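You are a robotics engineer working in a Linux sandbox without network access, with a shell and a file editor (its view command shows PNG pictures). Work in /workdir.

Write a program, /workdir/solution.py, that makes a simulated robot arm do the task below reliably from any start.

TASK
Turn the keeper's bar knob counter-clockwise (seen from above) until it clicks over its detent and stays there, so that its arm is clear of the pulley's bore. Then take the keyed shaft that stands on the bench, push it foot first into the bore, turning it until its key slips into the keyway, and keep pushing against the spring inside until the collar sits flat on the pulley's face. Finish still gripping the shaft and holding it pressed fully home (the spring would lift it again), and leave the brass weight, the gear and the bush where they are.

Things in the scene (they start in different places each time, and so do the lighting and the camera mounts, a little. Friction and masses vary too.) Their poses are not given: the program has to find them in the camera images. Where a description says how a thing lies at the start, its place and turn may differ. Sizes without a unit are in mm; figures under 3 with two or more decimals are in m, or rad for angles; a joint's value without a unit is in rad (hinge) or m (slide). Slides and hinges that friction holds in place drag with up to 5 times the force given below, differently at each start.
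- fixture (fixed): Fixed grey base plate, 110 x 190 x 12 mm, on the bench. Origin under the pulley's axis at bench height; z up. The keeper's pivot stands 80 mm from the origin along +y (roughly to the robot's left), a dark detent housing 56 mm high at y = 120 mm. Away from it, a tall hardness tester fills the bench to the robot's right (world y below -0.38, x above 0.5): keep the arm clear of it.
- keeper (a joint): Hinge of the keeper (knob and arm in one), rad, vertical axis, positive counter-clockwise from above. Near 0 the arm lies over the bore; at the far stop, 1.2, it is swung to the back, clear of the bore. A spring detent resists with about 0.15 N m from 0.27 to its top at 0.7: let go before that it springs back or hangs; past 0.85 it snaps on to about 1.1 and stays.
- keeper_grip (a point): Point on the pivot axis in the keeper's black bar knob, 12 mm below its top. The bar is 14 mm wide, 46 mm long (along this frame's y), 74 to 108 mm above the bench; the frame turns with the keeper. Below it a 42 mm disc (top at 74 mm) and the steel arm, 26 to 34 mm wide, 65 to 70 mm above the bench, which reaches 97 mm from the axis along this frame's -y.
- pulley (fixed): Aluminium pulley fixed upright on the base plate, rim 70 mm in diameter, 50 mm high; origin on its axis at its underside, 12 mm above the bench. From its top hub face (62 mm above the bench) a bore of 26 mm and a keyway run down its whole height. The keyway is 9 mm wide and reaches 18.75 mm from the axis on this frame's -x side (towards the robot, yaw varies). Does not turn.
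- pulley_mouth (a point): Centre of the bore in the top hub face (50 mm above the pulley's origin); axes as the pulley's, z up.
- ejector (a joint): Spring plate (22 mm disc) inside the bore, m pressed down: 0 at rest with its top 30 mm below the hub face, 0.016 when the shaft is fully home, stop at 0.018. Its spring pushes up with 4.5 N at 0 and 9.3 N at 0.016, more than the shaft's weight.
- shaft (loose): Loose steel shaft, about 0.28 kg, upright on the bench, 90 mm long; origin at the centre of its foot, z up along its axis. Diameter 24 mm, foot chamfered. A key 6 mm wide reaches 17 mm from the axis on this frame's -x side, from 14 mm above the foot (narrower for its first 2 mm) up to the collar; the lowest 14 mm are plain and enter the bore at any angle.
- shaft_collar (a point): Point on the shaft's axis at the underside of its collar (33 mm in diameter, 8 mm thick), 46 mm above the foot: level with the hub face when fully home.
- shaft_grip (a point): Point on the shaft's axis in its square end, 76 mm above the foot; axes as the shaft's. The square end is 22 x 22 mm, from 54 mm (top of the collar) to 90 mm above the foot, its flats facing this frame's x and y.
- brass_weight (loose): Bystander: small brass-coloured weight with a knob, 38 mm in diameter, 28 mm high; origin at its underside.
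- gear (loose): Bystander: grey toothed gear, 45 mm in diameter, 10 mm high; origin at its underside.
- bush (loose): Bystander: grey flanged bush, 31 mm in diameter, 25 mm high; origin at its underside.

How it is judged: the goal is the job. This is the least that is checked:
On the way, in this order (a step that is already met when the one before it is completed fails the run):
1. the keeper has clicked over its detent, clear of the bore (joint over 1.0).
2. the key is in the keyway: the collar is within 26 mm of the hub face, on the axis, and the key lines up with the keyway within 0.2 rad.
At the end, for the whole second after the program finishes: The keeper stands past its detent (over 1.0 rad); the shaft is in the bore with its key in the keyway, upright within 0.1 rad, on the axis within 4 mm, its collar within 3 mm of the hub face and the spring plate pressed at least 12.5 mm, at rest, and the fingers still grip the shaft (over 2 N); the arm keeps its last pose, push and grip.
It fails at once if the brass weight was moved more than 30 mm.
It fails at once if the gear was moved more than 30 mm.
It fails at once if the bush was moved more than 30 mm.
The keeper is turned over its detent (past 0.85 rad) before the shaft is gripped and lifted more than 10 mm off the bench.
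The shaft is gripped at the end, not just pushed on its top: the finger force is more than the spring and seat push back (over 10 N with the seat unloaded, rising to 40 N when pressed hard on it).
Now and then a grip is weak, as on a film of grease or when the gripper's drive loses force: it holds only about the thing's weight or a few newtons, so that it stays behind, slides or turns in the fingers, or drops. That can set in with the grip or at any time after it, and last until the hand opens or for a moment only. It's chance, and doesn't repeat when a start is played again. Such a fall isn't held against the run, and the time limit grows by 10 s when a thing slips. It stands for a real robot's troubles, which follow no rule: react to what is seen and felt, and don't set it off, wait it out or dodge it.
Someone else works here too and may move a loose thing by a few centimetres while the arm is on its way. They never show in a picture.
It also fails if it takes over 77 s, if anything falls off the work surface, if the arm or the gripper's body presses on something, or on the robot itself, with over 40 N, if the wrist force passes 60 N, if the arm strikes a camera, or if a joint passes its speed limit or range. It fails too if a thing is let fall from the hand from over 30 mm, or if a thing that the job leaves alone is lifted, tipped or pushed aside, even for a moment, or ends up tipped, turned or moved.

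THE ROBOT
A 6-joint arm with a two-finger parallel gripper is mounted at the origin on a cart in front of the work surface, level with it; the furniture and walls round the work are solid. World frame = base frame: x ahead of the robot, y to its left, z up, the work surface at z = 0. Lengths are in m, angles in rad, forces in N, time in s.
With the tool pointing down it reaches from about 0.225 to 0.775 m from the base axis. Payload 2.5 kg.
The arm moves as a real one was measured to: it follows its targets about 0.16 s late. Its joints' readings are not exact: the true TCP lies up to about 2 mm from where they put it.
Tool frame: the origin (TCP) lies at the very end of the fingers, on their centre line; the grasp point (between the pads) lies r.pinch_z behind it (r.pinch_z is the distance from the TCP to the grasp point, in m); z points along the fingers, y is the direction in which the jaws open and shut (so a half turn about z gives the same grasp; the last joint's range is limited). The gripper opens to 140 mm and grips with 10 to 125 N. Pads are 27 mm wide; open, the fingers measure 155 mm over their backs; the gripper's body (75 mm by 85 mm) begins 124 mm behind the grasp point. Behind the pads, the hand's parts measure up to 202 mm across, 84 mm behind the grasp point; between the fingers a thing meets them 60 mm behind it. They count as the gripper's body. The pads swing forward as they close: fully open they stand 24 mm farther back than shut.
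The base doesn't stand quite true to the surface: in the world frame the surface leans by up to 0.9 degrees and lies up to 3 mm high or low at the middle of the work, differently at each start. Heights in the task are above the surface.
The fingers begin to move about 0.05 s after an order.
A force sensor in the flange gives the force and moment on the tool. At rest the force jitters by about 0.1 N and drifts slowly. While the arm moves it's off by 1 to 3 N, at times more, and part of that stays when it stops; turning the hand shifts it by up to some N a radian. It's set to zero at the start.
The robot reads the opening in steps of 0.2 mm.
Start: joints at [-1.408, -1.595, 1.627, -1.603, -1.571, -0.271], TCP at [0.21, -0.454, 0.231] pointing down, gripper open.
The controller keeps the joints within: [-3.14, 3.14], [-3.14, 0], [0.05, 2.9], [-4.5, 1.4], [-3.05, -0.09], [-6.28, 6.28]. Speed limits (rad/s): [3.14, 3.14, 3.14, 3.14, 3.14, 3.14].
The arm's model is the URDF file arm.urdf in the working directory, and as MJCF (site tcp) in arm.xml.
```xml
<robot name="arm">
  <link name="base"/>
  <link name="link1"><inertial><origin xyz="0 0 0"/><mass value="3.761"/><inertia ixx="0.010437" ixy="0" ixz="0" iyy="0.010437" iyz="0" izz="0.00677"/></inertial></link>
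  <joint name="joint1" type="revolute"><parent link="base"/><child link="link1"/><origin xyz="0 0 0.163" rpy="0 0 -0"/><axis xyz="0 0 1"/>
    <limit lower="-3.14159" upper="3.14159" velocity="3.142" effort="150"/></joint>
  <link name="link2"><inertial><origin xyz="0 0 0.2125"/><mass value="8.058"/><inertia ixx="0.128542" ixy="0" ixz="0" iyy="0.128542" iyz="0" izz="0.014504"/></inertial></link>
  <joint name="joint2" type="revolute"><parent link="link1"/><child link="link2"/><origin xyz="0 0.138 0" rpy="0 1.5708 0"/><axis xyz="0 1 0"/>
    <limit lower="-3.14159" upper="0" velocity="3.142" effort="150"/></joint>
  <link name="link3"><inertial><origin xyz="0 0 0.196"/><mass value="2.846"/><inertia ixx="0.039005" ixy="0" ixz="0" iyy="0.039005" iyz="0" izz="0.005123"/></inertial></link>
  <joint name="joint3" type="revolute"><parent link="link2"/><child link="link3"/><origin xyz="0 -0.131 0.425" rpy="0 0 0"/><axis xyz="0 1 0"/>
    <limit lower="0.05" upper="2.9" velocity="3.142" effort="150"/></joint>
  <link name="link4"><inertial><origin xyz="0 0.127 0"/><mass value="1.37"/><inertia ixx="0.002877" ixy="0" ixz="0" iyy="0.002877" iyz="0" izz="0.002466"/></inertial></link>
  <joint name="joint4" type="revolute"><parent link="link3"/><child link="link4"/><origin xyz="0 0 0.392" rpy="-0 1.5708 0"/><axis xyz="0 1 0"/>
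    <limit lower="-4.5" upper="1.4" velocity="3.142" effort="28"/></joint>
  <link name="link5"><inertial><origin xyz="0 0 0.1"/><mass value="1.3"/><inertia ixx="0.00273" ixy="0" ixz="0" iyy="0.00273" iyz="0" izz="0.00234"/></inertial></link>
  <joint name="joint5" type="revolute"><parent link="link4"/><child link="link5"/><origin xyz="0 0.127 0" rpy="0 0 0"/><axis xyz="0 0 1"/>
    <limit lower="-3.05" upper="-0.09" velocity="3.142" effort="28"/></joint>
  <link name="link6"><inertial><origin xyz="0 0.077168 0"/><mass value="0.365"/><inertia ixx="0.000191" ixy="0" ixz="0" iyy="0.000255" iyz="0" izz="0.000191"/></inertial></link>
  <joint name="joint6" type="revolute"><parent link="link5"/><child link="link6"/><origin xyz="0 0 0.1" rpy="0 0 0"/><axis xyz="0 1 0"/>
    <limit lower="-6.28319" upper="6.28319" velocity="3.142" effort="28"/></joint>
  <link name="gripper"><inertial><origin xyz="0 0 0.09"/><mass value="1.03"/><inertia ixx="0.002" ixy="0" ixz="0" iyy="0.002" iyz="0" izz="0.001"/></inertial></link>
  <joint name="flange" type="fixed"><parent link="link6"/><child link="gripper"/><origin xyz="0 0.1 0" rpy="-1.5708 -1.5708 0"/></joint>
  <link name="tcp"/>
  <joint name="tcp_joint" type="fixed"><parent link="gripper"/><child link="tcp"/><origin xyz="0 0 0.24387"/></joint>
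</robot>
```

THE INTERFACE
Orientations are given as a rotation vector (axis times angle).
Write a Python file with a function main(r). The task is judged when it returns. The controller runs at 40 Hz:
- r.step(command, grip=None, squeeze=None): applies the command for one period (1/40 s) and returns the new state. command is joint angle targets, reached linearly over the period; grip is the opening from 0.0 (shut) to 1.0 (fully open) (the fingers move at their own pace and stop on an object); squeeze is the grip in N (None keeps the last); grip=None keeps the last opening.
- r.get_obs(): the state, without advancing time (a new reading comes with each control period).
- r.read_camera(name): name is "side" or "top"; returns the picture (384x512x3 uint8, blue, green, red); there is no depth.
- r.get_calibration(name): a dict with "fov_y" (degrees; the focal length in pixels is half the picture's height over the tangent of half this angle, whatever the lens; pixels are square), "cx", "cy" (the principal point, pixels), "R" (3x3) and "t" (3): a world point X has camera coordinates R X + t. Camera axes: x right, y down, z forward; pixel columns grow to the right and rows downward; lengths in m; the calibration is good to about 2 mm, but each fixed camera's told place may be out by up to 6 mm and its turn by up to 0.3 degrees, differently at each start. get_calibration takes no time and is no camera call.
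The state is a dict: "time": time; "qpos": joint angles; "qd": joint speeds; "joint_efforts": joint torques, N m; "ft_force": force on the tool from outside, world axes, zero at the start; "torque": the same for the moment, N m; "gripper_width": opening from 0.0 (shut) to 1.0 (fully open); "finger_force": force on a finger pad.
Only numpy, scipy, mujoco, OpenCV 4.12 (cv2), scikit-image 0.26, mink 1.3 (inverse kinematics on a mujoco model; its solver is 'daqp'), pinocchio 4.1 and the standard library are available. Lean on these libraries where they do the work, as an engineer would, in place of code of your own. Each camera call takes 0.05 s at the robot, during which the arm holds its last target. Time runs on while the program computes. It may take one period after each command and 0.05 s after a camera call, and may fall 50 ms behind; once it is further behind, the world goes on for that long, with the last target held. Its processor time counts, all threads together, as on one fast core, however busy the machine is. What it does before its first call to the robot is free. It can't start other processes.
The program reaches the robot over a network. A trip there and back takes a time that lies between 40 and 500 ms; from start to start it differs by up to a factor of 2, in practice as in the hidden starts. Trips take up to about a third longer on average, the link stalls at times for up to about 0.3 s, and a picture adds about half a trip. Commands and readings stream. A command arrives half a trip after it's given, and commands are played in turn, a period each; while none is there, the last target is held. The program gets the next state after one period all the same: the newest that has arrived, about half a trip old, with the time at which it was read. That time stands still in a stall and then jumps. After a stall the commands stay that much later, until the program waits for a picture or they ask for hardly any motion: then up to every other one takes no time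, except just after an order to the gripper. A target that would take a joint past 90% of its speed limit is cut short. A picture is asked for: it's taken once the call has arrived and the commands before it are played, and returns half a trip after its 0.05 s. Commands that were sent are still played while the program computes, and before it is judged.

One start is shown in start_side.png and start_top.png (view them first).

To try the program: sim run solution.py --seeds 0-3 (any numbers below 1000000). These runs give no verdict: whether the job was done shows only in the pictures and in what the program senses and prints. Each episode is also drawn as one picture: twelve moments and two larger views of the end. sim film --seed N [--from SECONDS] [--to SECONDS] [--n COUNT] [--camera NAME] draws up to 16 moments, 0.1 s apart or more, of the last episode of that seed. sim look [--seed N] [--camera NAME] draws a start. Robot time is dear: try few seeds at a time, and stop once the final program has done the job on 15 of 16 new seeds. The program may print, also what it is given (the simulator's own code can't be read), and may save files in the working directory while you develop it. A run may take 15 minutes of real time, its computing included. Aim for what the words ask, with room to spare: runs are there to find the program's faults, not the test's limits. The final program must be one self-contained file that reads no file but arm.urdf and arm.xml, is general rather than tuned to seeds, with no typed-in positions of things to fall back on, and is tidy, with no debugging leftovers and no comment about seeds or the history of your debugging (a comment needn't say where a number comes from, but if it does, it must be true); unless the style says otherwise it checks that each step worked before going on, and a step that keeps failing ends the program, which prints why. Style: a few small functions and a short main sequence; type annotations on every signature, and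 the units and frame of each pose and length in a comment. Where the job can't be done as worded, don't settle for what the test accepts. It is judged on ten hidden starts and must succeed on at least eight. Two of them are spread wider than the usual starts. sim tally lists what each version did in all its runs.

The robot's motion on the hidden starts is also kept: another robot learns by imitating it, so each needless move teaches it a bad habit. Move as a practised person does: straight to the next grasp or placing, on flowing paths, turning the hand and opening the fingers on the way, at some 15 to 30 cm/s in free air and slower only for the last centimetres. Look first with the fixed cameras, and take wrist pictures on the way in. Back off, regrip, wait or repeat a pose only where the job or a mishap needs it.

View /workdir/start_side.png

View /workdir/start_top.png

```bash
cd /workdir; ls -la; cat arm.xml; sim --help; sim run --help; sim look --help; sim film --help; nproc
```

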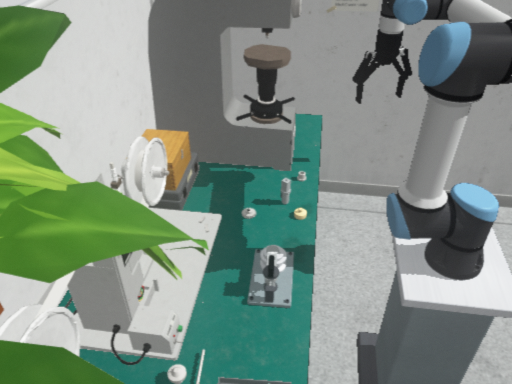

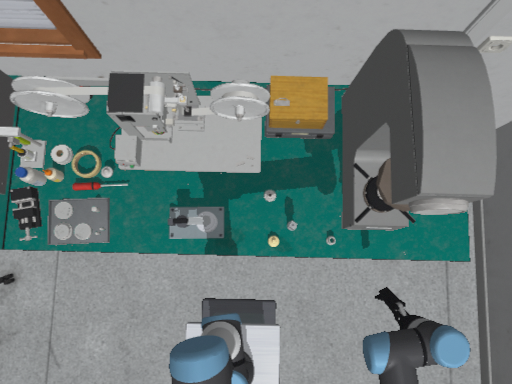

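```text
total 524
drwxr-xr-x  3 agent agent   4096 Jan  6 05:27 .
drwxr-xr-x 23 root  root    4096 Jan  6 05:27 ..
-rw-r--r--  1 agent agent   2854 Jan  1  1970 arm.urdf
-rw-r--r--  1 agent agent   1910 Jan  1  1970 arm.xml
drwxr-xr-x  2 agent agent   4096 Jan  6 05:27 pics
-rw-r--r--  1 agent agent 257852 Jan  1  1970 start_side.png
-rw-r--r--  1 agent agent 254508 Jan  1  1970 start_top.png
<mujoco model="arm">
  <compiler angle="radian" eulerseq="XYZ"/>
  <worldbody>
    <body name="link1" pos="0 0 0.163" euler="0 0 -0">
      <joint name="joint1" axis="0 0 1" range="-3.14159 3.14159" armature="2.92"/>
      <inertial pos="0 0 0" mass="3.761" fullinertia="0.010437 0.010437 0.00677 0 0 0"/>
      <body name="link2" pos="0 0.138 0" euler="0 1.5708 0">
        <joint name="joint2" axis="0 1 0" range="-3.14159 0" armature="2.93"/>
        <inertial pos="0 0 0.2125" mass="8.058" fullinertia="0.128542 0.128542 0.014504 0 0 0"/>
        <body name="link3" pos="0 -0.131 0.425" euler="0 0 0">
          <joint name="joint3" axis="0 1 0" range="0.05 2.9" armature="2.59"/>
          <inertial pos="0 0 0.196" mass="2.846" fullinertia="0.039005 0.039005 0.005123 0 0 0"/>
          <body name="link4" pos="0 0 0.392" euler="-0 1.5708 0">
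            <joint name="joint4" axis="0 1 0" range="-4.5 1.4" armature="0.304"/>
            <inertial pos="0 0.127 0" mass="1.37" fullinertia="0.002877 0.002877 0.002466 0 0 0"/>
            <body name="link5" pos="0 0.127 0" euler="0 0 0">
              <joint name="joint5" axis="0 0 1" range="-3.05 -0.09" armature="0.299"/>
              <inertial pos="0 0 0.1" mass="1.3" fullinertia="0.00273 0.00273 0.00234 0 0 0"/>
              <body name="link6" pos="0 0 0.1" euler="0 0 0">
                <joint name="joint6" axis="0 1 0" range="-6.28319 6.28319" armature="0.292"/>
                <inertial pos="0 0.077168 0" mass="0.365" fullinertia="0.000191 0.000255 0.000191 0 0 0"/>
                <body name="gripper" pos="0 0.1 0" euler="-1.5708 -1.5708 0">
                  <inertial pos="0 0 0.090" mass="1.03" diaginertia="0.002 0.002 0.001"/>
                  <site name="tcp" pos="0 0 0.24387"/>
                </body>
              </body>
            </body>
          </body>
        </body>
      </body>
    </body>
  </worldbody>
</mujoco>usage: sim [-h] {run,look,film,tally} ...

positional arguments:
  {run,look,film,tally}

options:
  -h, --help            show this help message and exit
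usage: sim run [-h] [--seeds SEEDS] [--film] program

positional arguments:
  program

options:
  -h, --help     show this help message and exit
  --seeds SEEDS
  --film
usage: sim look [-h] [--seed SEED] [--camera CAMERA]

options:
  -h, --help       show this help message and exit
  --seed SEED
  --camera CAMERA
usage: sim film [-h] [--seed SEED] [--from START] [--to STOP] [--n N]
                [--camera CAMERA]

options:
  -h, --help       show this help message and exit
  --seed SEED
  --from START
  --to STOP
  --n N
  --camera CAMERA
4
```

```bash
cd /workdir; mkdir -p dev data; cat > dev/grab.py <<'E'
import numpy as np, cv2, pickle, time, os
def main(r):
    o=r.get_obs(); print(o, r.pinch_z, [a for a in dir(r) if not a.startswith('_')])
    d={'obs':o}
    for n in ('top','side'):
        d[n]=[r.read_camera(n) for _ in range(3)]
        d[n+'_cal']=r.get_calibration(n); print(d[n+'_cal'], r.get_obs()['time'])
    k=len(os.listdir('/workdir/data'))
    pickle.dump(d,open(f'/workdir/data/s{k}_{time.time_ns()}.pkl','wb'))
E
sim run dev/grab.py --seeds 0-0; ls data pics; sim look --seed 1; ls pics; sim tally
```

```bash
cd /workdir; python -c "
import cv2,numpy as np
a=cv2.imread('start_top.png')[175:265,155:345];b=cv2.imread('start_side.png')[160:315,225:330]
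cv2.imwrite('/tmp/a.png',cv2.resize(a,None,fx=8,fy=8,interpolation=cv2.INTER_CUBIC))
cv2.imwrite('/tmp/b.png',cv2.resize(b,None,fx=8,fy=8,interpolation=cv2.INTER_CUBIC))"
```

View /tmp/a.png

View /tmp/b.png

```text
seed 0: ran (2.63 s)
  peaks (forces smoothed over 0.04 s; joint_speed as a share of its limit): {'wrist_N': 0.02, 'joint_speed': 0.0}
  printed:
    {'time': 0.0, 'qpos': array([-1.408296, -1.5945  ,  1.6272  , -1.6035  , -1.5708  , -0.271308]), 'qd': array([ 1.37301774e-03, -1.03048386e-03, -2.83332690e-03, -4.57479511e-04,
           -2.61804229e-03, -9.20773337e-05]), 'joint_efforts': array([-1.13101080e-01, -2.20587366e+01, -2.37222862e+01, -2.70811065e+00,
           -7.49212369e-03,  2.00048215e-02]), 'ft_force': array([0., 0., 0.]), 'torque': array([-7.60673173e-05, -1.07029146e-03,  6.47430433e-04]), 'finger_force': 0.0, 'gripper_width': 1.0003499999999999} 0.0188 ['MotionError', 'get_calibration', 'get_obs', 'pinch_z', 'read_camera', 'step']
    {'fov_y': 49.442195781565275, 'cx': 257.1482349080433, 'cy': 197.33445485053957, 'R': array([[ 0.00261368, -0.99997729, -0.00621231],
           [-0.98728755, -0.00159313, -0.15893633],
           [ 0.15892282,  0.00654874, -0.98726929]]), 't': array([-0.05726628,  0.60002225,  1.38615103])} 0.5917
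    {'fov_y': 46.45354384619538, 'cx': 253.90008834420226, 'cy': 194.39222317231938, 'R': array([[-0.98418461, -0.17677221, -0.01149951],
           [-0.10166783,  0.61681342, -0.78051576],
           [ 0.14506655, -0.76700247, -0.62503032]]), 't': array([0.55080439, 0.17809955, 1.23503642])} 1.275
1 run
data:
s0_1799213329408991080.pkl

pics:
picture: /workdir/pics/look_1.png
look_1.png
version 1, dev/grab.py: 1 runs, on seeds 0; peak wrist force 0 N, highest fall 0 mm, largest shift of a thing to be left alone 0 mm
The program as it stands hasn't run.
```

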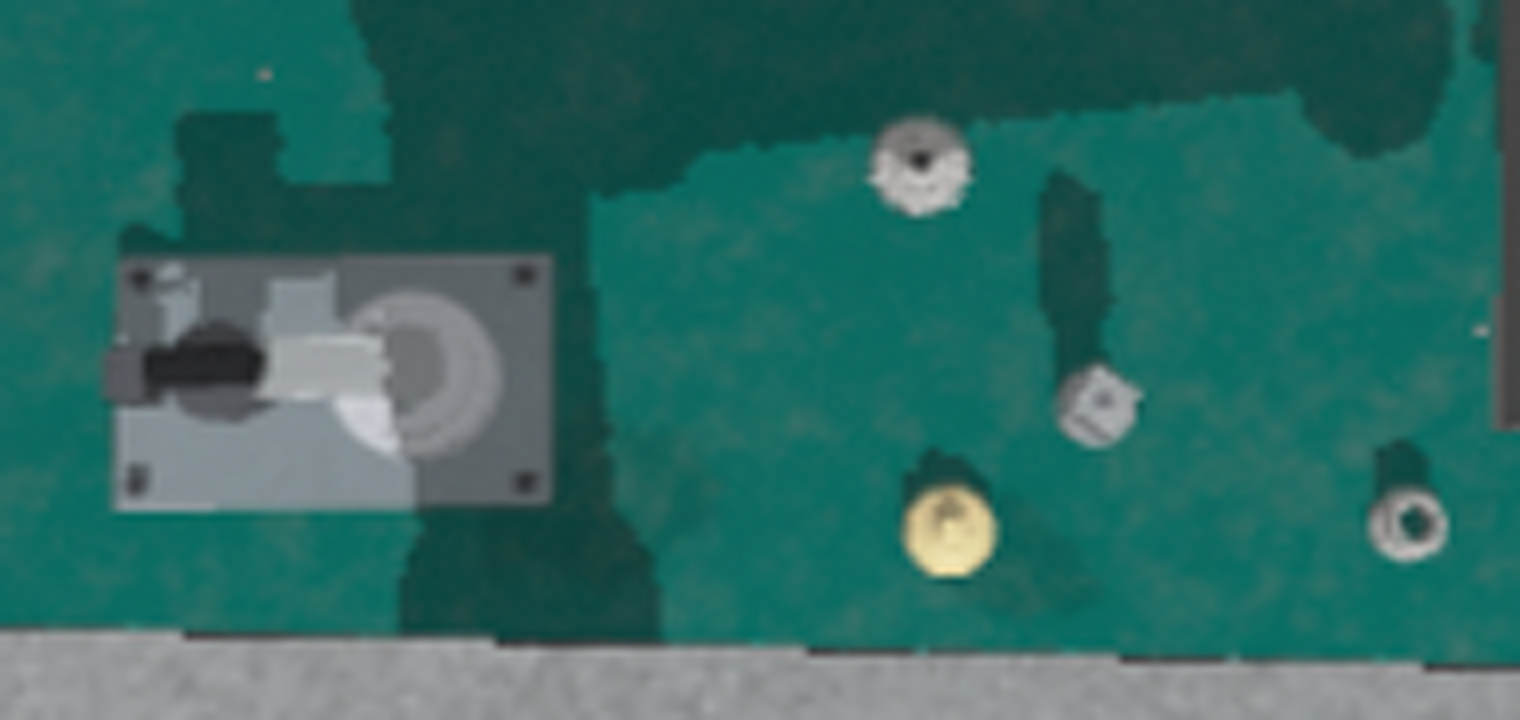

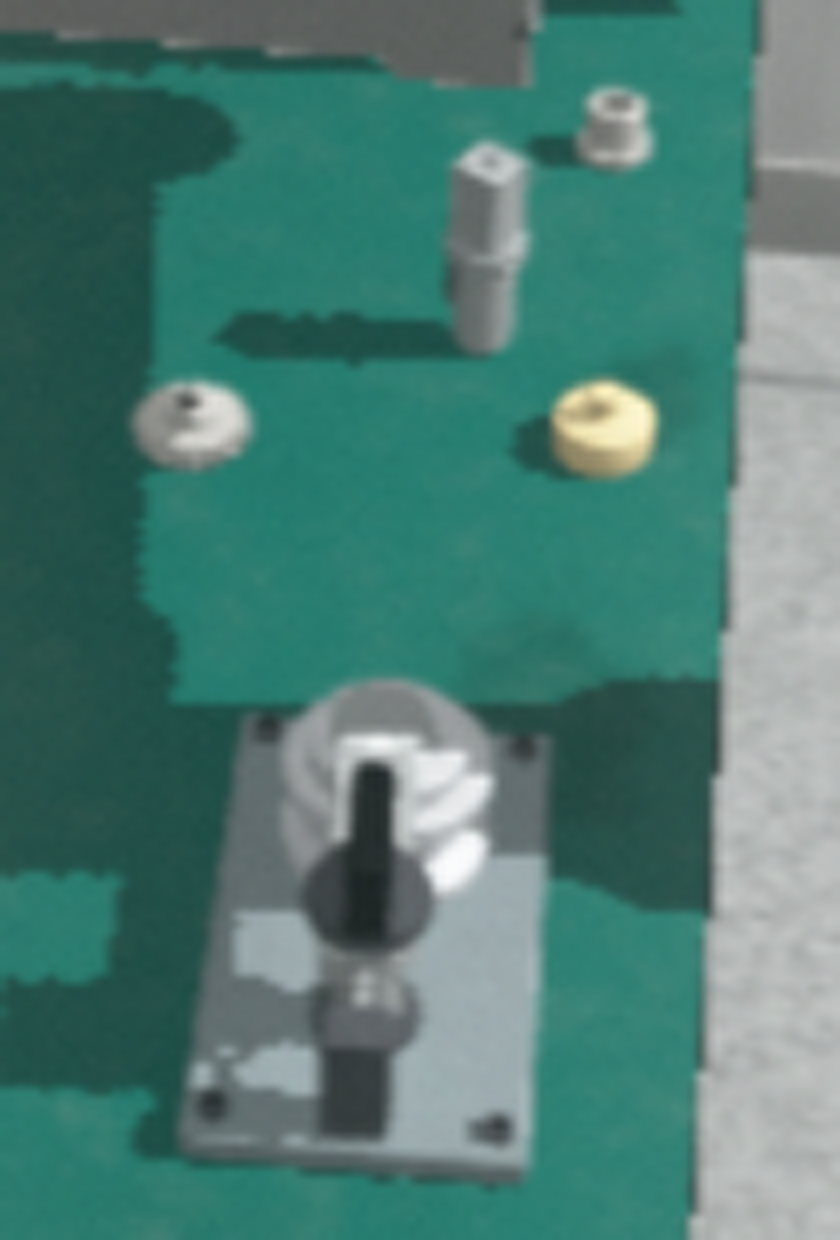

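```bash
cd /workdir; python -c "
import pickle,glob,numpy as np
d=pickle.load(open(glob.glob('data/*')[0],'rb'))
for n in ('top','side'):
  a=np.array(d[n]).astype(float);print(np.std(a[0]-a[1]));c=d[n+'_cal'];print(-c['R'].T@c['t'])
"; rm data/*; sed -i 's/range(3)/range(1)/; s/print(o, r.pinch_z.*$/pass/; s/; print(d\[n.*$//' dev/grab.py; time sim run dev/grab.py --seeds 0-11; ls data pics
```

View /workdir/pics/look_1.png

```text
0.998236444919261
[ 0.37225313 -0.06538661  1.46351392]
1.2640893958000394
[0.38103773 0.9347887  0.9172787 ]
seed 0: ran (1.75 s)
  peaks (forces smoothed over 0.04 s; joint_speed as a share of its limit): {'wrist_N': 0.02, 'joint_speed': 0.0}
seed 1: ran (1.76 s)
  peaks (forces smoothed over 0.04 s; joint_speed as a share of its limit): {'wrist_N': 0.03, 'joint_speed': 0.0}
seed 2: ran (1.7 s)
  peaks (forces smoothed over 0.04 s; joint_speed as a share of its limit): {'wrist_N': 0.03, 'joint_speed': 0.0}
seed 3: ran (1.62 s)
  peaks (forces smoothed over 0.04 s; joint_speed as a share of its limit): {'wrist_N': 0.03, 'joint_speed': 0.0}
seed 4: ran (1.64 s)
  peaks (forces smoothed over 0.04 s; joint_speed as a share of its limit): {'wrist_N': 0.03, 'joint_speed': 0.0}
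seed 5: ran (1.9 s)
  peaks (forces smoothed over 0.04 s; joint_speed as a share of its limit): {'wrist_N': 0.02, 'joint_speed': 0.0}
seed 6: ran (1.76 s)
  peaks (forces smoothed over 0.04 s; joint_speed as a share of its limit): {'wrist_N': 0.02, 'joint_speed': 0.0}
seed 7: ran (1.66 s)
  peaks (forces smoothed over 0.04 s; joint_speed as a share of its limit): {'wrist_N': 0.03, 'joint_speed': 0.0}
seed 8: ran (1.67 s)
  peaks (forces smoothed over 0.04 s; joint_speed as a share of its limit): {'wrist_N': 0.03, 'joint_speed': 0.0}
seed 9: ran (1.69 s)
  peaks (forces smoothed over 0.04 s; joint_speed as a share of its limit): {'wrist_N': 0.02, 'joint_speed': 0.0}
seed 10: ran (1.68 s)
  peaks (forces smoothed over 0.04 s; joint_speed as a share of its limit): {'wrist_N': 0.03, 'joint_speed': 0.0}
seed 11: ran (1.76 s)
  peaks (forces smoothed over 0.04 s; joint_speed as a share of its limit): {'wrist_N': 0.02, 'joint_speed': 0.0}
12 run
data:
s0_1799213344820932463.pkl
s10_1799213352048545603.pkl
s11_1799213352229373102.pkl
s1_1799213345182906652.pkl
s2_1799213345311884554.pkl
s3_1799213345556042569.pkl
s4_1799213348344009003.pkl
s5_1799213348897470909.pkl
s6_1799213348953002179.pkl
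s7_1799213348999892532.pkl
s8_1799213351757260694.pkl
s9_1799213352020520723.pkl

pics:
look_1.png

real	0m10.166s
user	0m0.017s
sys	0m0.008s
```

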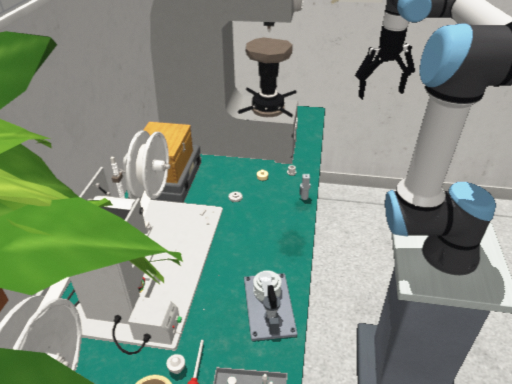

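```bash
cd /workdir; python -c "
import pickle,glob,numpy as np,cv2
fs=sorted(glob.glob('data/s*'),key=lambda f:int(f.split('_')[1][:-4]))
T=[];S=[]
for f in fs:
  d=pickle.load(open(f,'rb'))
  T.append(cv2.resize(d['top'][0][150:280,130:370],None,fx=2.6,fy=2.6,interpolation=cv2.INTER_CUBIC))
  S.append(cv2.resize(d['side'][0][135:355,200:335],None,fx=2.4,fy=2.4,interpolation=cv2.INTER_CUBIC))
  print([np.round(-d[n+'_cal']['R'].T@d[n+'_cal']['t'],3) for n in ('top','side')],d['obs']['qpos'])
cv2.imwrite('/tmp/a.png',np.vstack([np.hstack(T[i:i+3]) for i in range(0,12,3)]))
cv2.imwrite('/tmp/b.png',np.vstack([np.hstack(S[i:i+6]) for i in range(0,12,6)]))
"
```

View /tmp/a.png

View /tmp/b.png

```text
[array([ 0.372, -0.065,  1.464]), array([0.381, 0.935, 0.917])] [-1.408296 -1.5945    1.6272   -1.6035   -1.5708   -0.271308]
[array([ 0.39 , -0.063,  1.459]), array([0.41 , 0.948, 0.931])] [-1.408296 -1.5945    1.6272   -1.6035   -1.5708   -0.271296]
[array([ 0.354, -0.087,  1.484]), array([0.401, 0.933, 0.934])] [-1.408296 -1.5945    1.6272   -1.6035   -1.5708   -0.271296]
[array([ 0.351, -0.078,  1.474]), array([0.367, 0.936, 0.92 ])] [-1.408296 -1.5945    1.6272   -1.6035   -1.5708   -0.271296]
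[array([ 0.387, -0.062,  1.458]), array([0.396, 0.951, 0.932])] [-1.408296 -1.5945    1.6272   -1.6035   -1.5708   -0.271296]
[array([ 0.349, -0.085,  1.482]), array([0.41 , 0.925, 0.927])] [-1.408296 -1.5945    1.6272   -1.6035   -1.5708   -0.271308]
[array([ 0.372, -0.088,  1.488]), array([0.394, 0.935, 0.937])] [-1.408296 -1.5945    1.6272   -1.6035   -1.5708   -0.271296]
[array([ 0.363, -0.073,  1.453]), array([0.376, 0.912, 0.912])] [-1.408296 -1.5945    1.6272   -1.6035   -1.5708   -0.271296]
[array([ 0.355, -0.057,  1.476]), array([0.414, 0.952, 0.922])] [-1.408296 -1.5945    1.6272   -1.6035   -1.5708   -0.271296]
[array([ 0.341, -0.06 ,  1.45 ]), array([0.381, 0.944, 0.902])] [-1.408296 -1.5945    1.6272   -1.6035   -1.5708   -0.271296]
[array([ 0.376, -0.078,  1.49 ]), array([0.405, 0.957, 0.915])] [-1.408296 -1.5945    1.6272   -1.6035   -1.5708   -0.271296]
[array([ 0.361, -0.062,  1.482]), array([0.409, 0.928, 0.909])] [-1.408296 -1.5945    1.6272   -1.6035   -1.5708   -0.271296]
```

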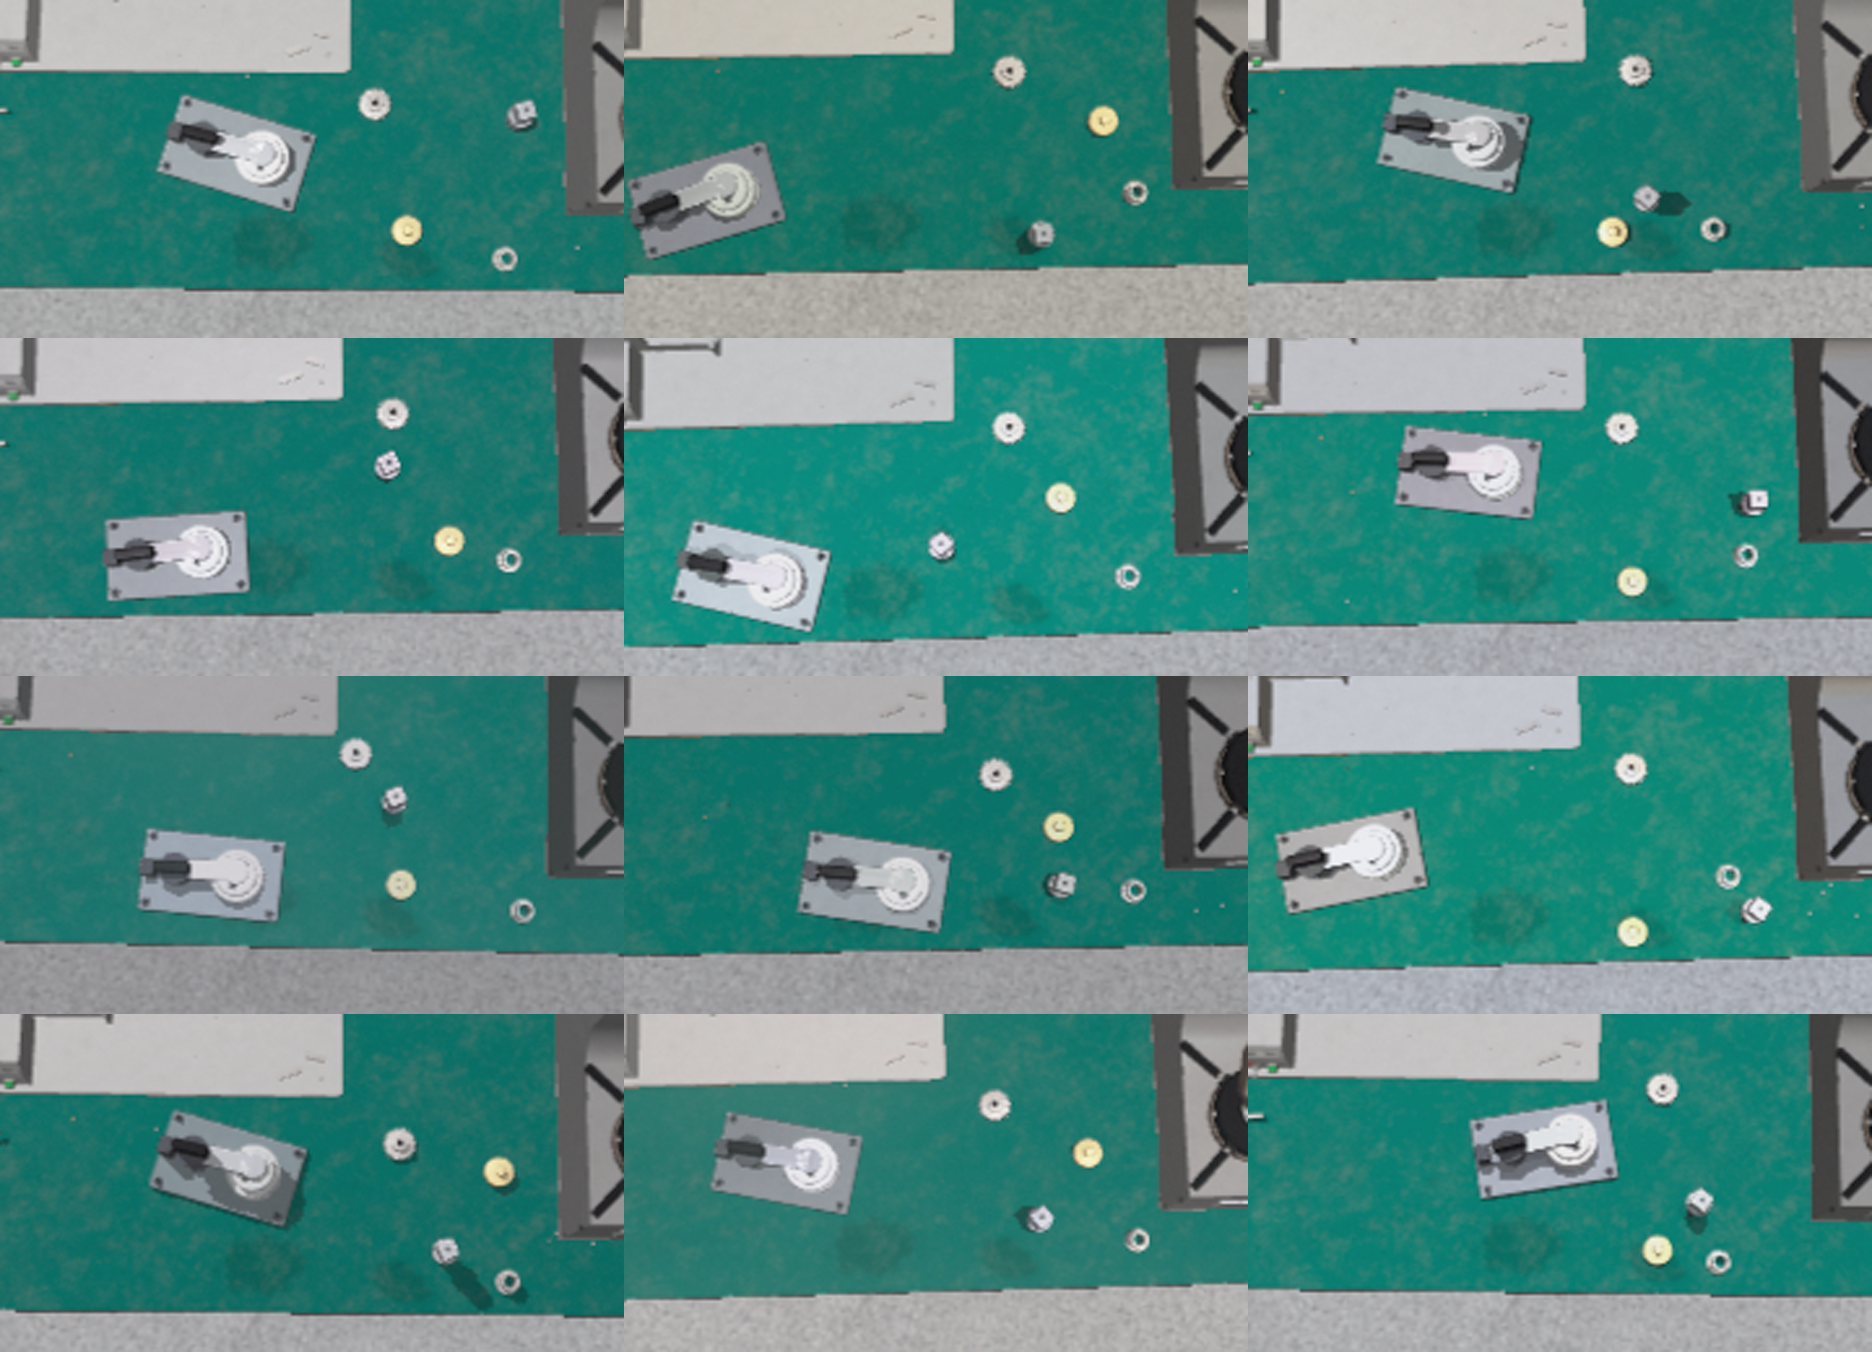

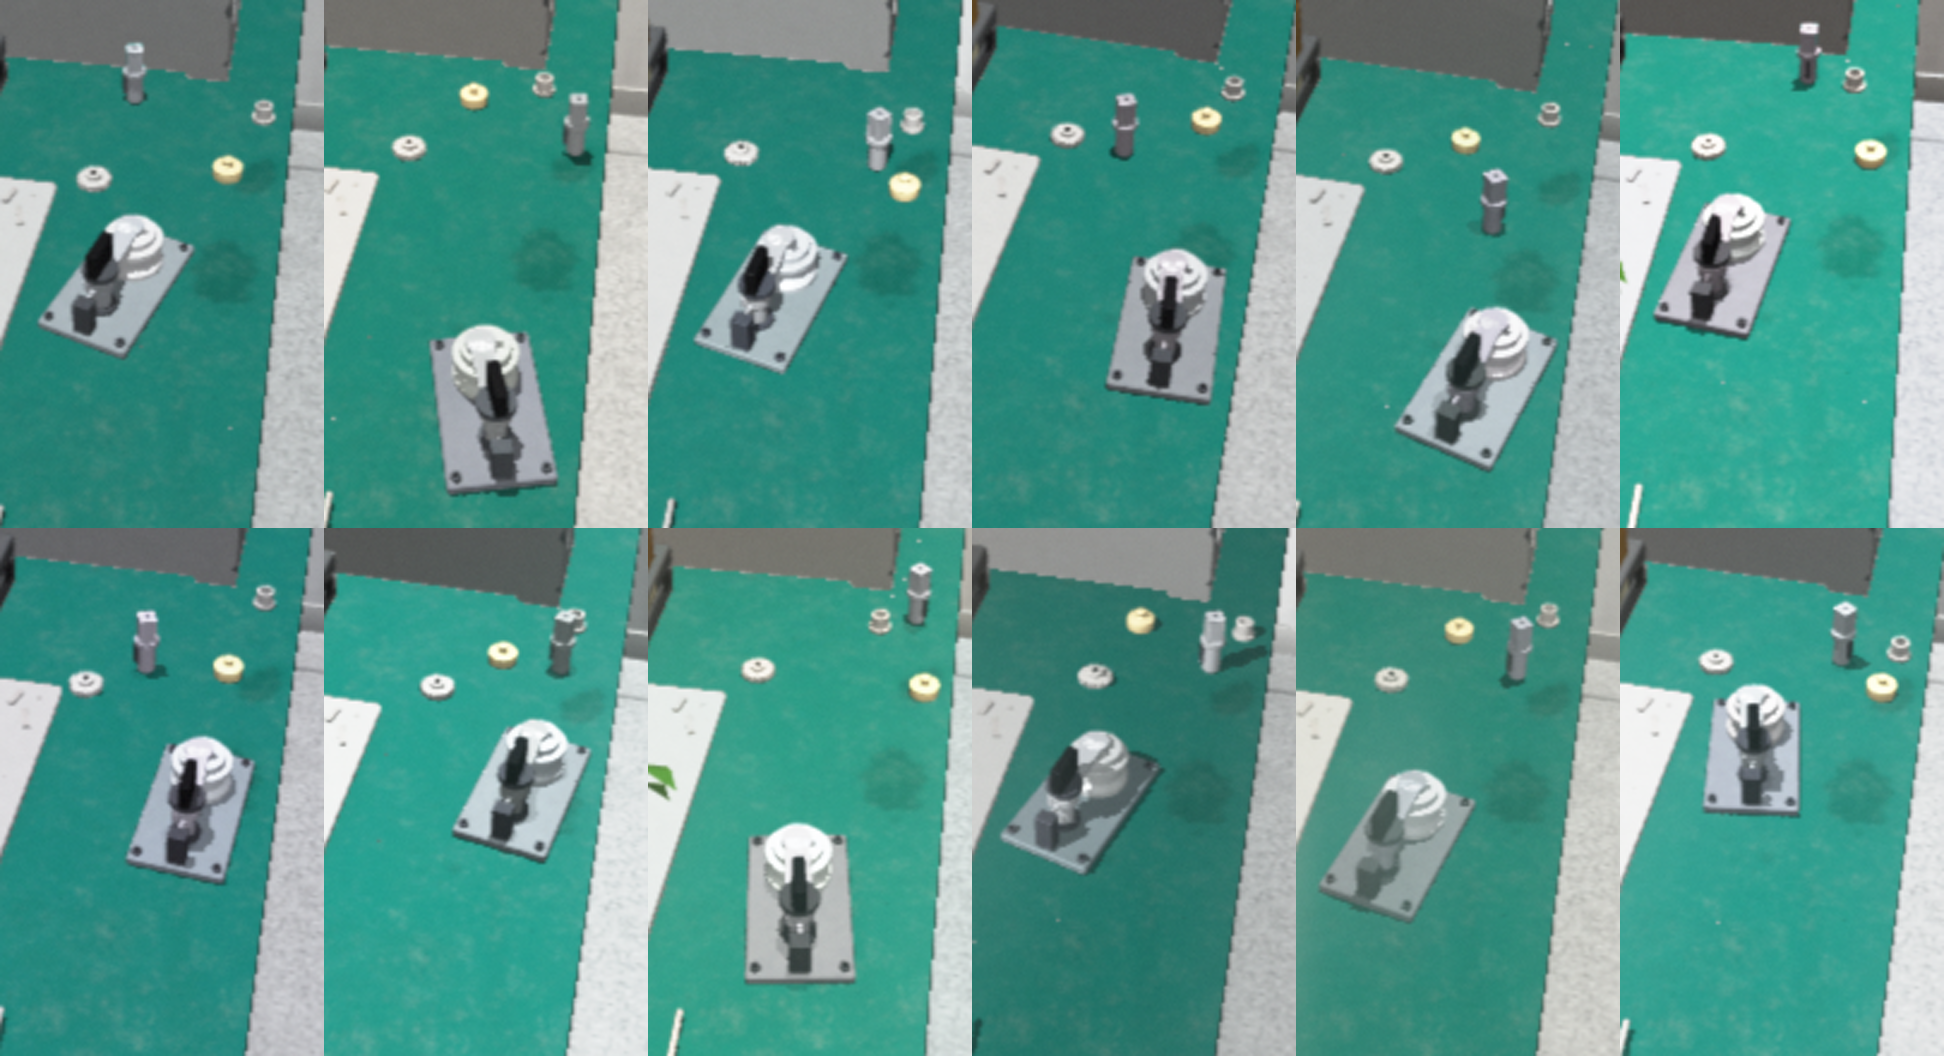

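```bash
cd /workdir; cat > dev/common.py <<'E'
import pickle,glob,numpy as np,cv2
def load():
    fs=sorted(glob.glob('/workdir/data/s*'),key=lambda f:int(f.split('_')[1][:-4]))
    return [pickle.load(open(f,'rb')) for f in fs]
E
cd dev; python -c "
from common import *
D=load()
tp=[(523,113),(1041-624,235),(1646-1248,197),(387,465-338),(941-624,546-338),(1755-1248,501-338),(395,800-676),(1061-624,884-676),(1756-1248,910-676),(446,1251-1014),(1041-624,1218-1014),(1700-1248,1201-1014)]
sp=[(134,72),(577-324,125),(878-648,138),(1125-972,125),(1494-1296,202),(1808-1620,53),(146,642-528),(563-324,642-528),(918-648,593-528),(1212-972,641-528),(1519-1296,649-528),(1843-1620,633-528)]
O=[]
for d,t,s in zip(D,tp,sp):
  u,v=int(130+t[0]/2.6),int(150+t[1]/2.6); a=d['top'][0][v-11:v+11,u-11:u+11]
  u,v=int(200+s[0]/2.4),int(135+s[1]/2.4); b=d['side'][0][v-17:v+17,u-11:u+11]
  O.append(cv2.resize(np.vstack([a,b]),None,fx=13,fy=13,interpolation=cv2.INTER_NEAREST))
cv2.imwrite('/tmp/b.png',np.vstack([np.hstack(O[i:i+6]) for i in range(0,12,6)]))
"
```

View /tmp/b.png

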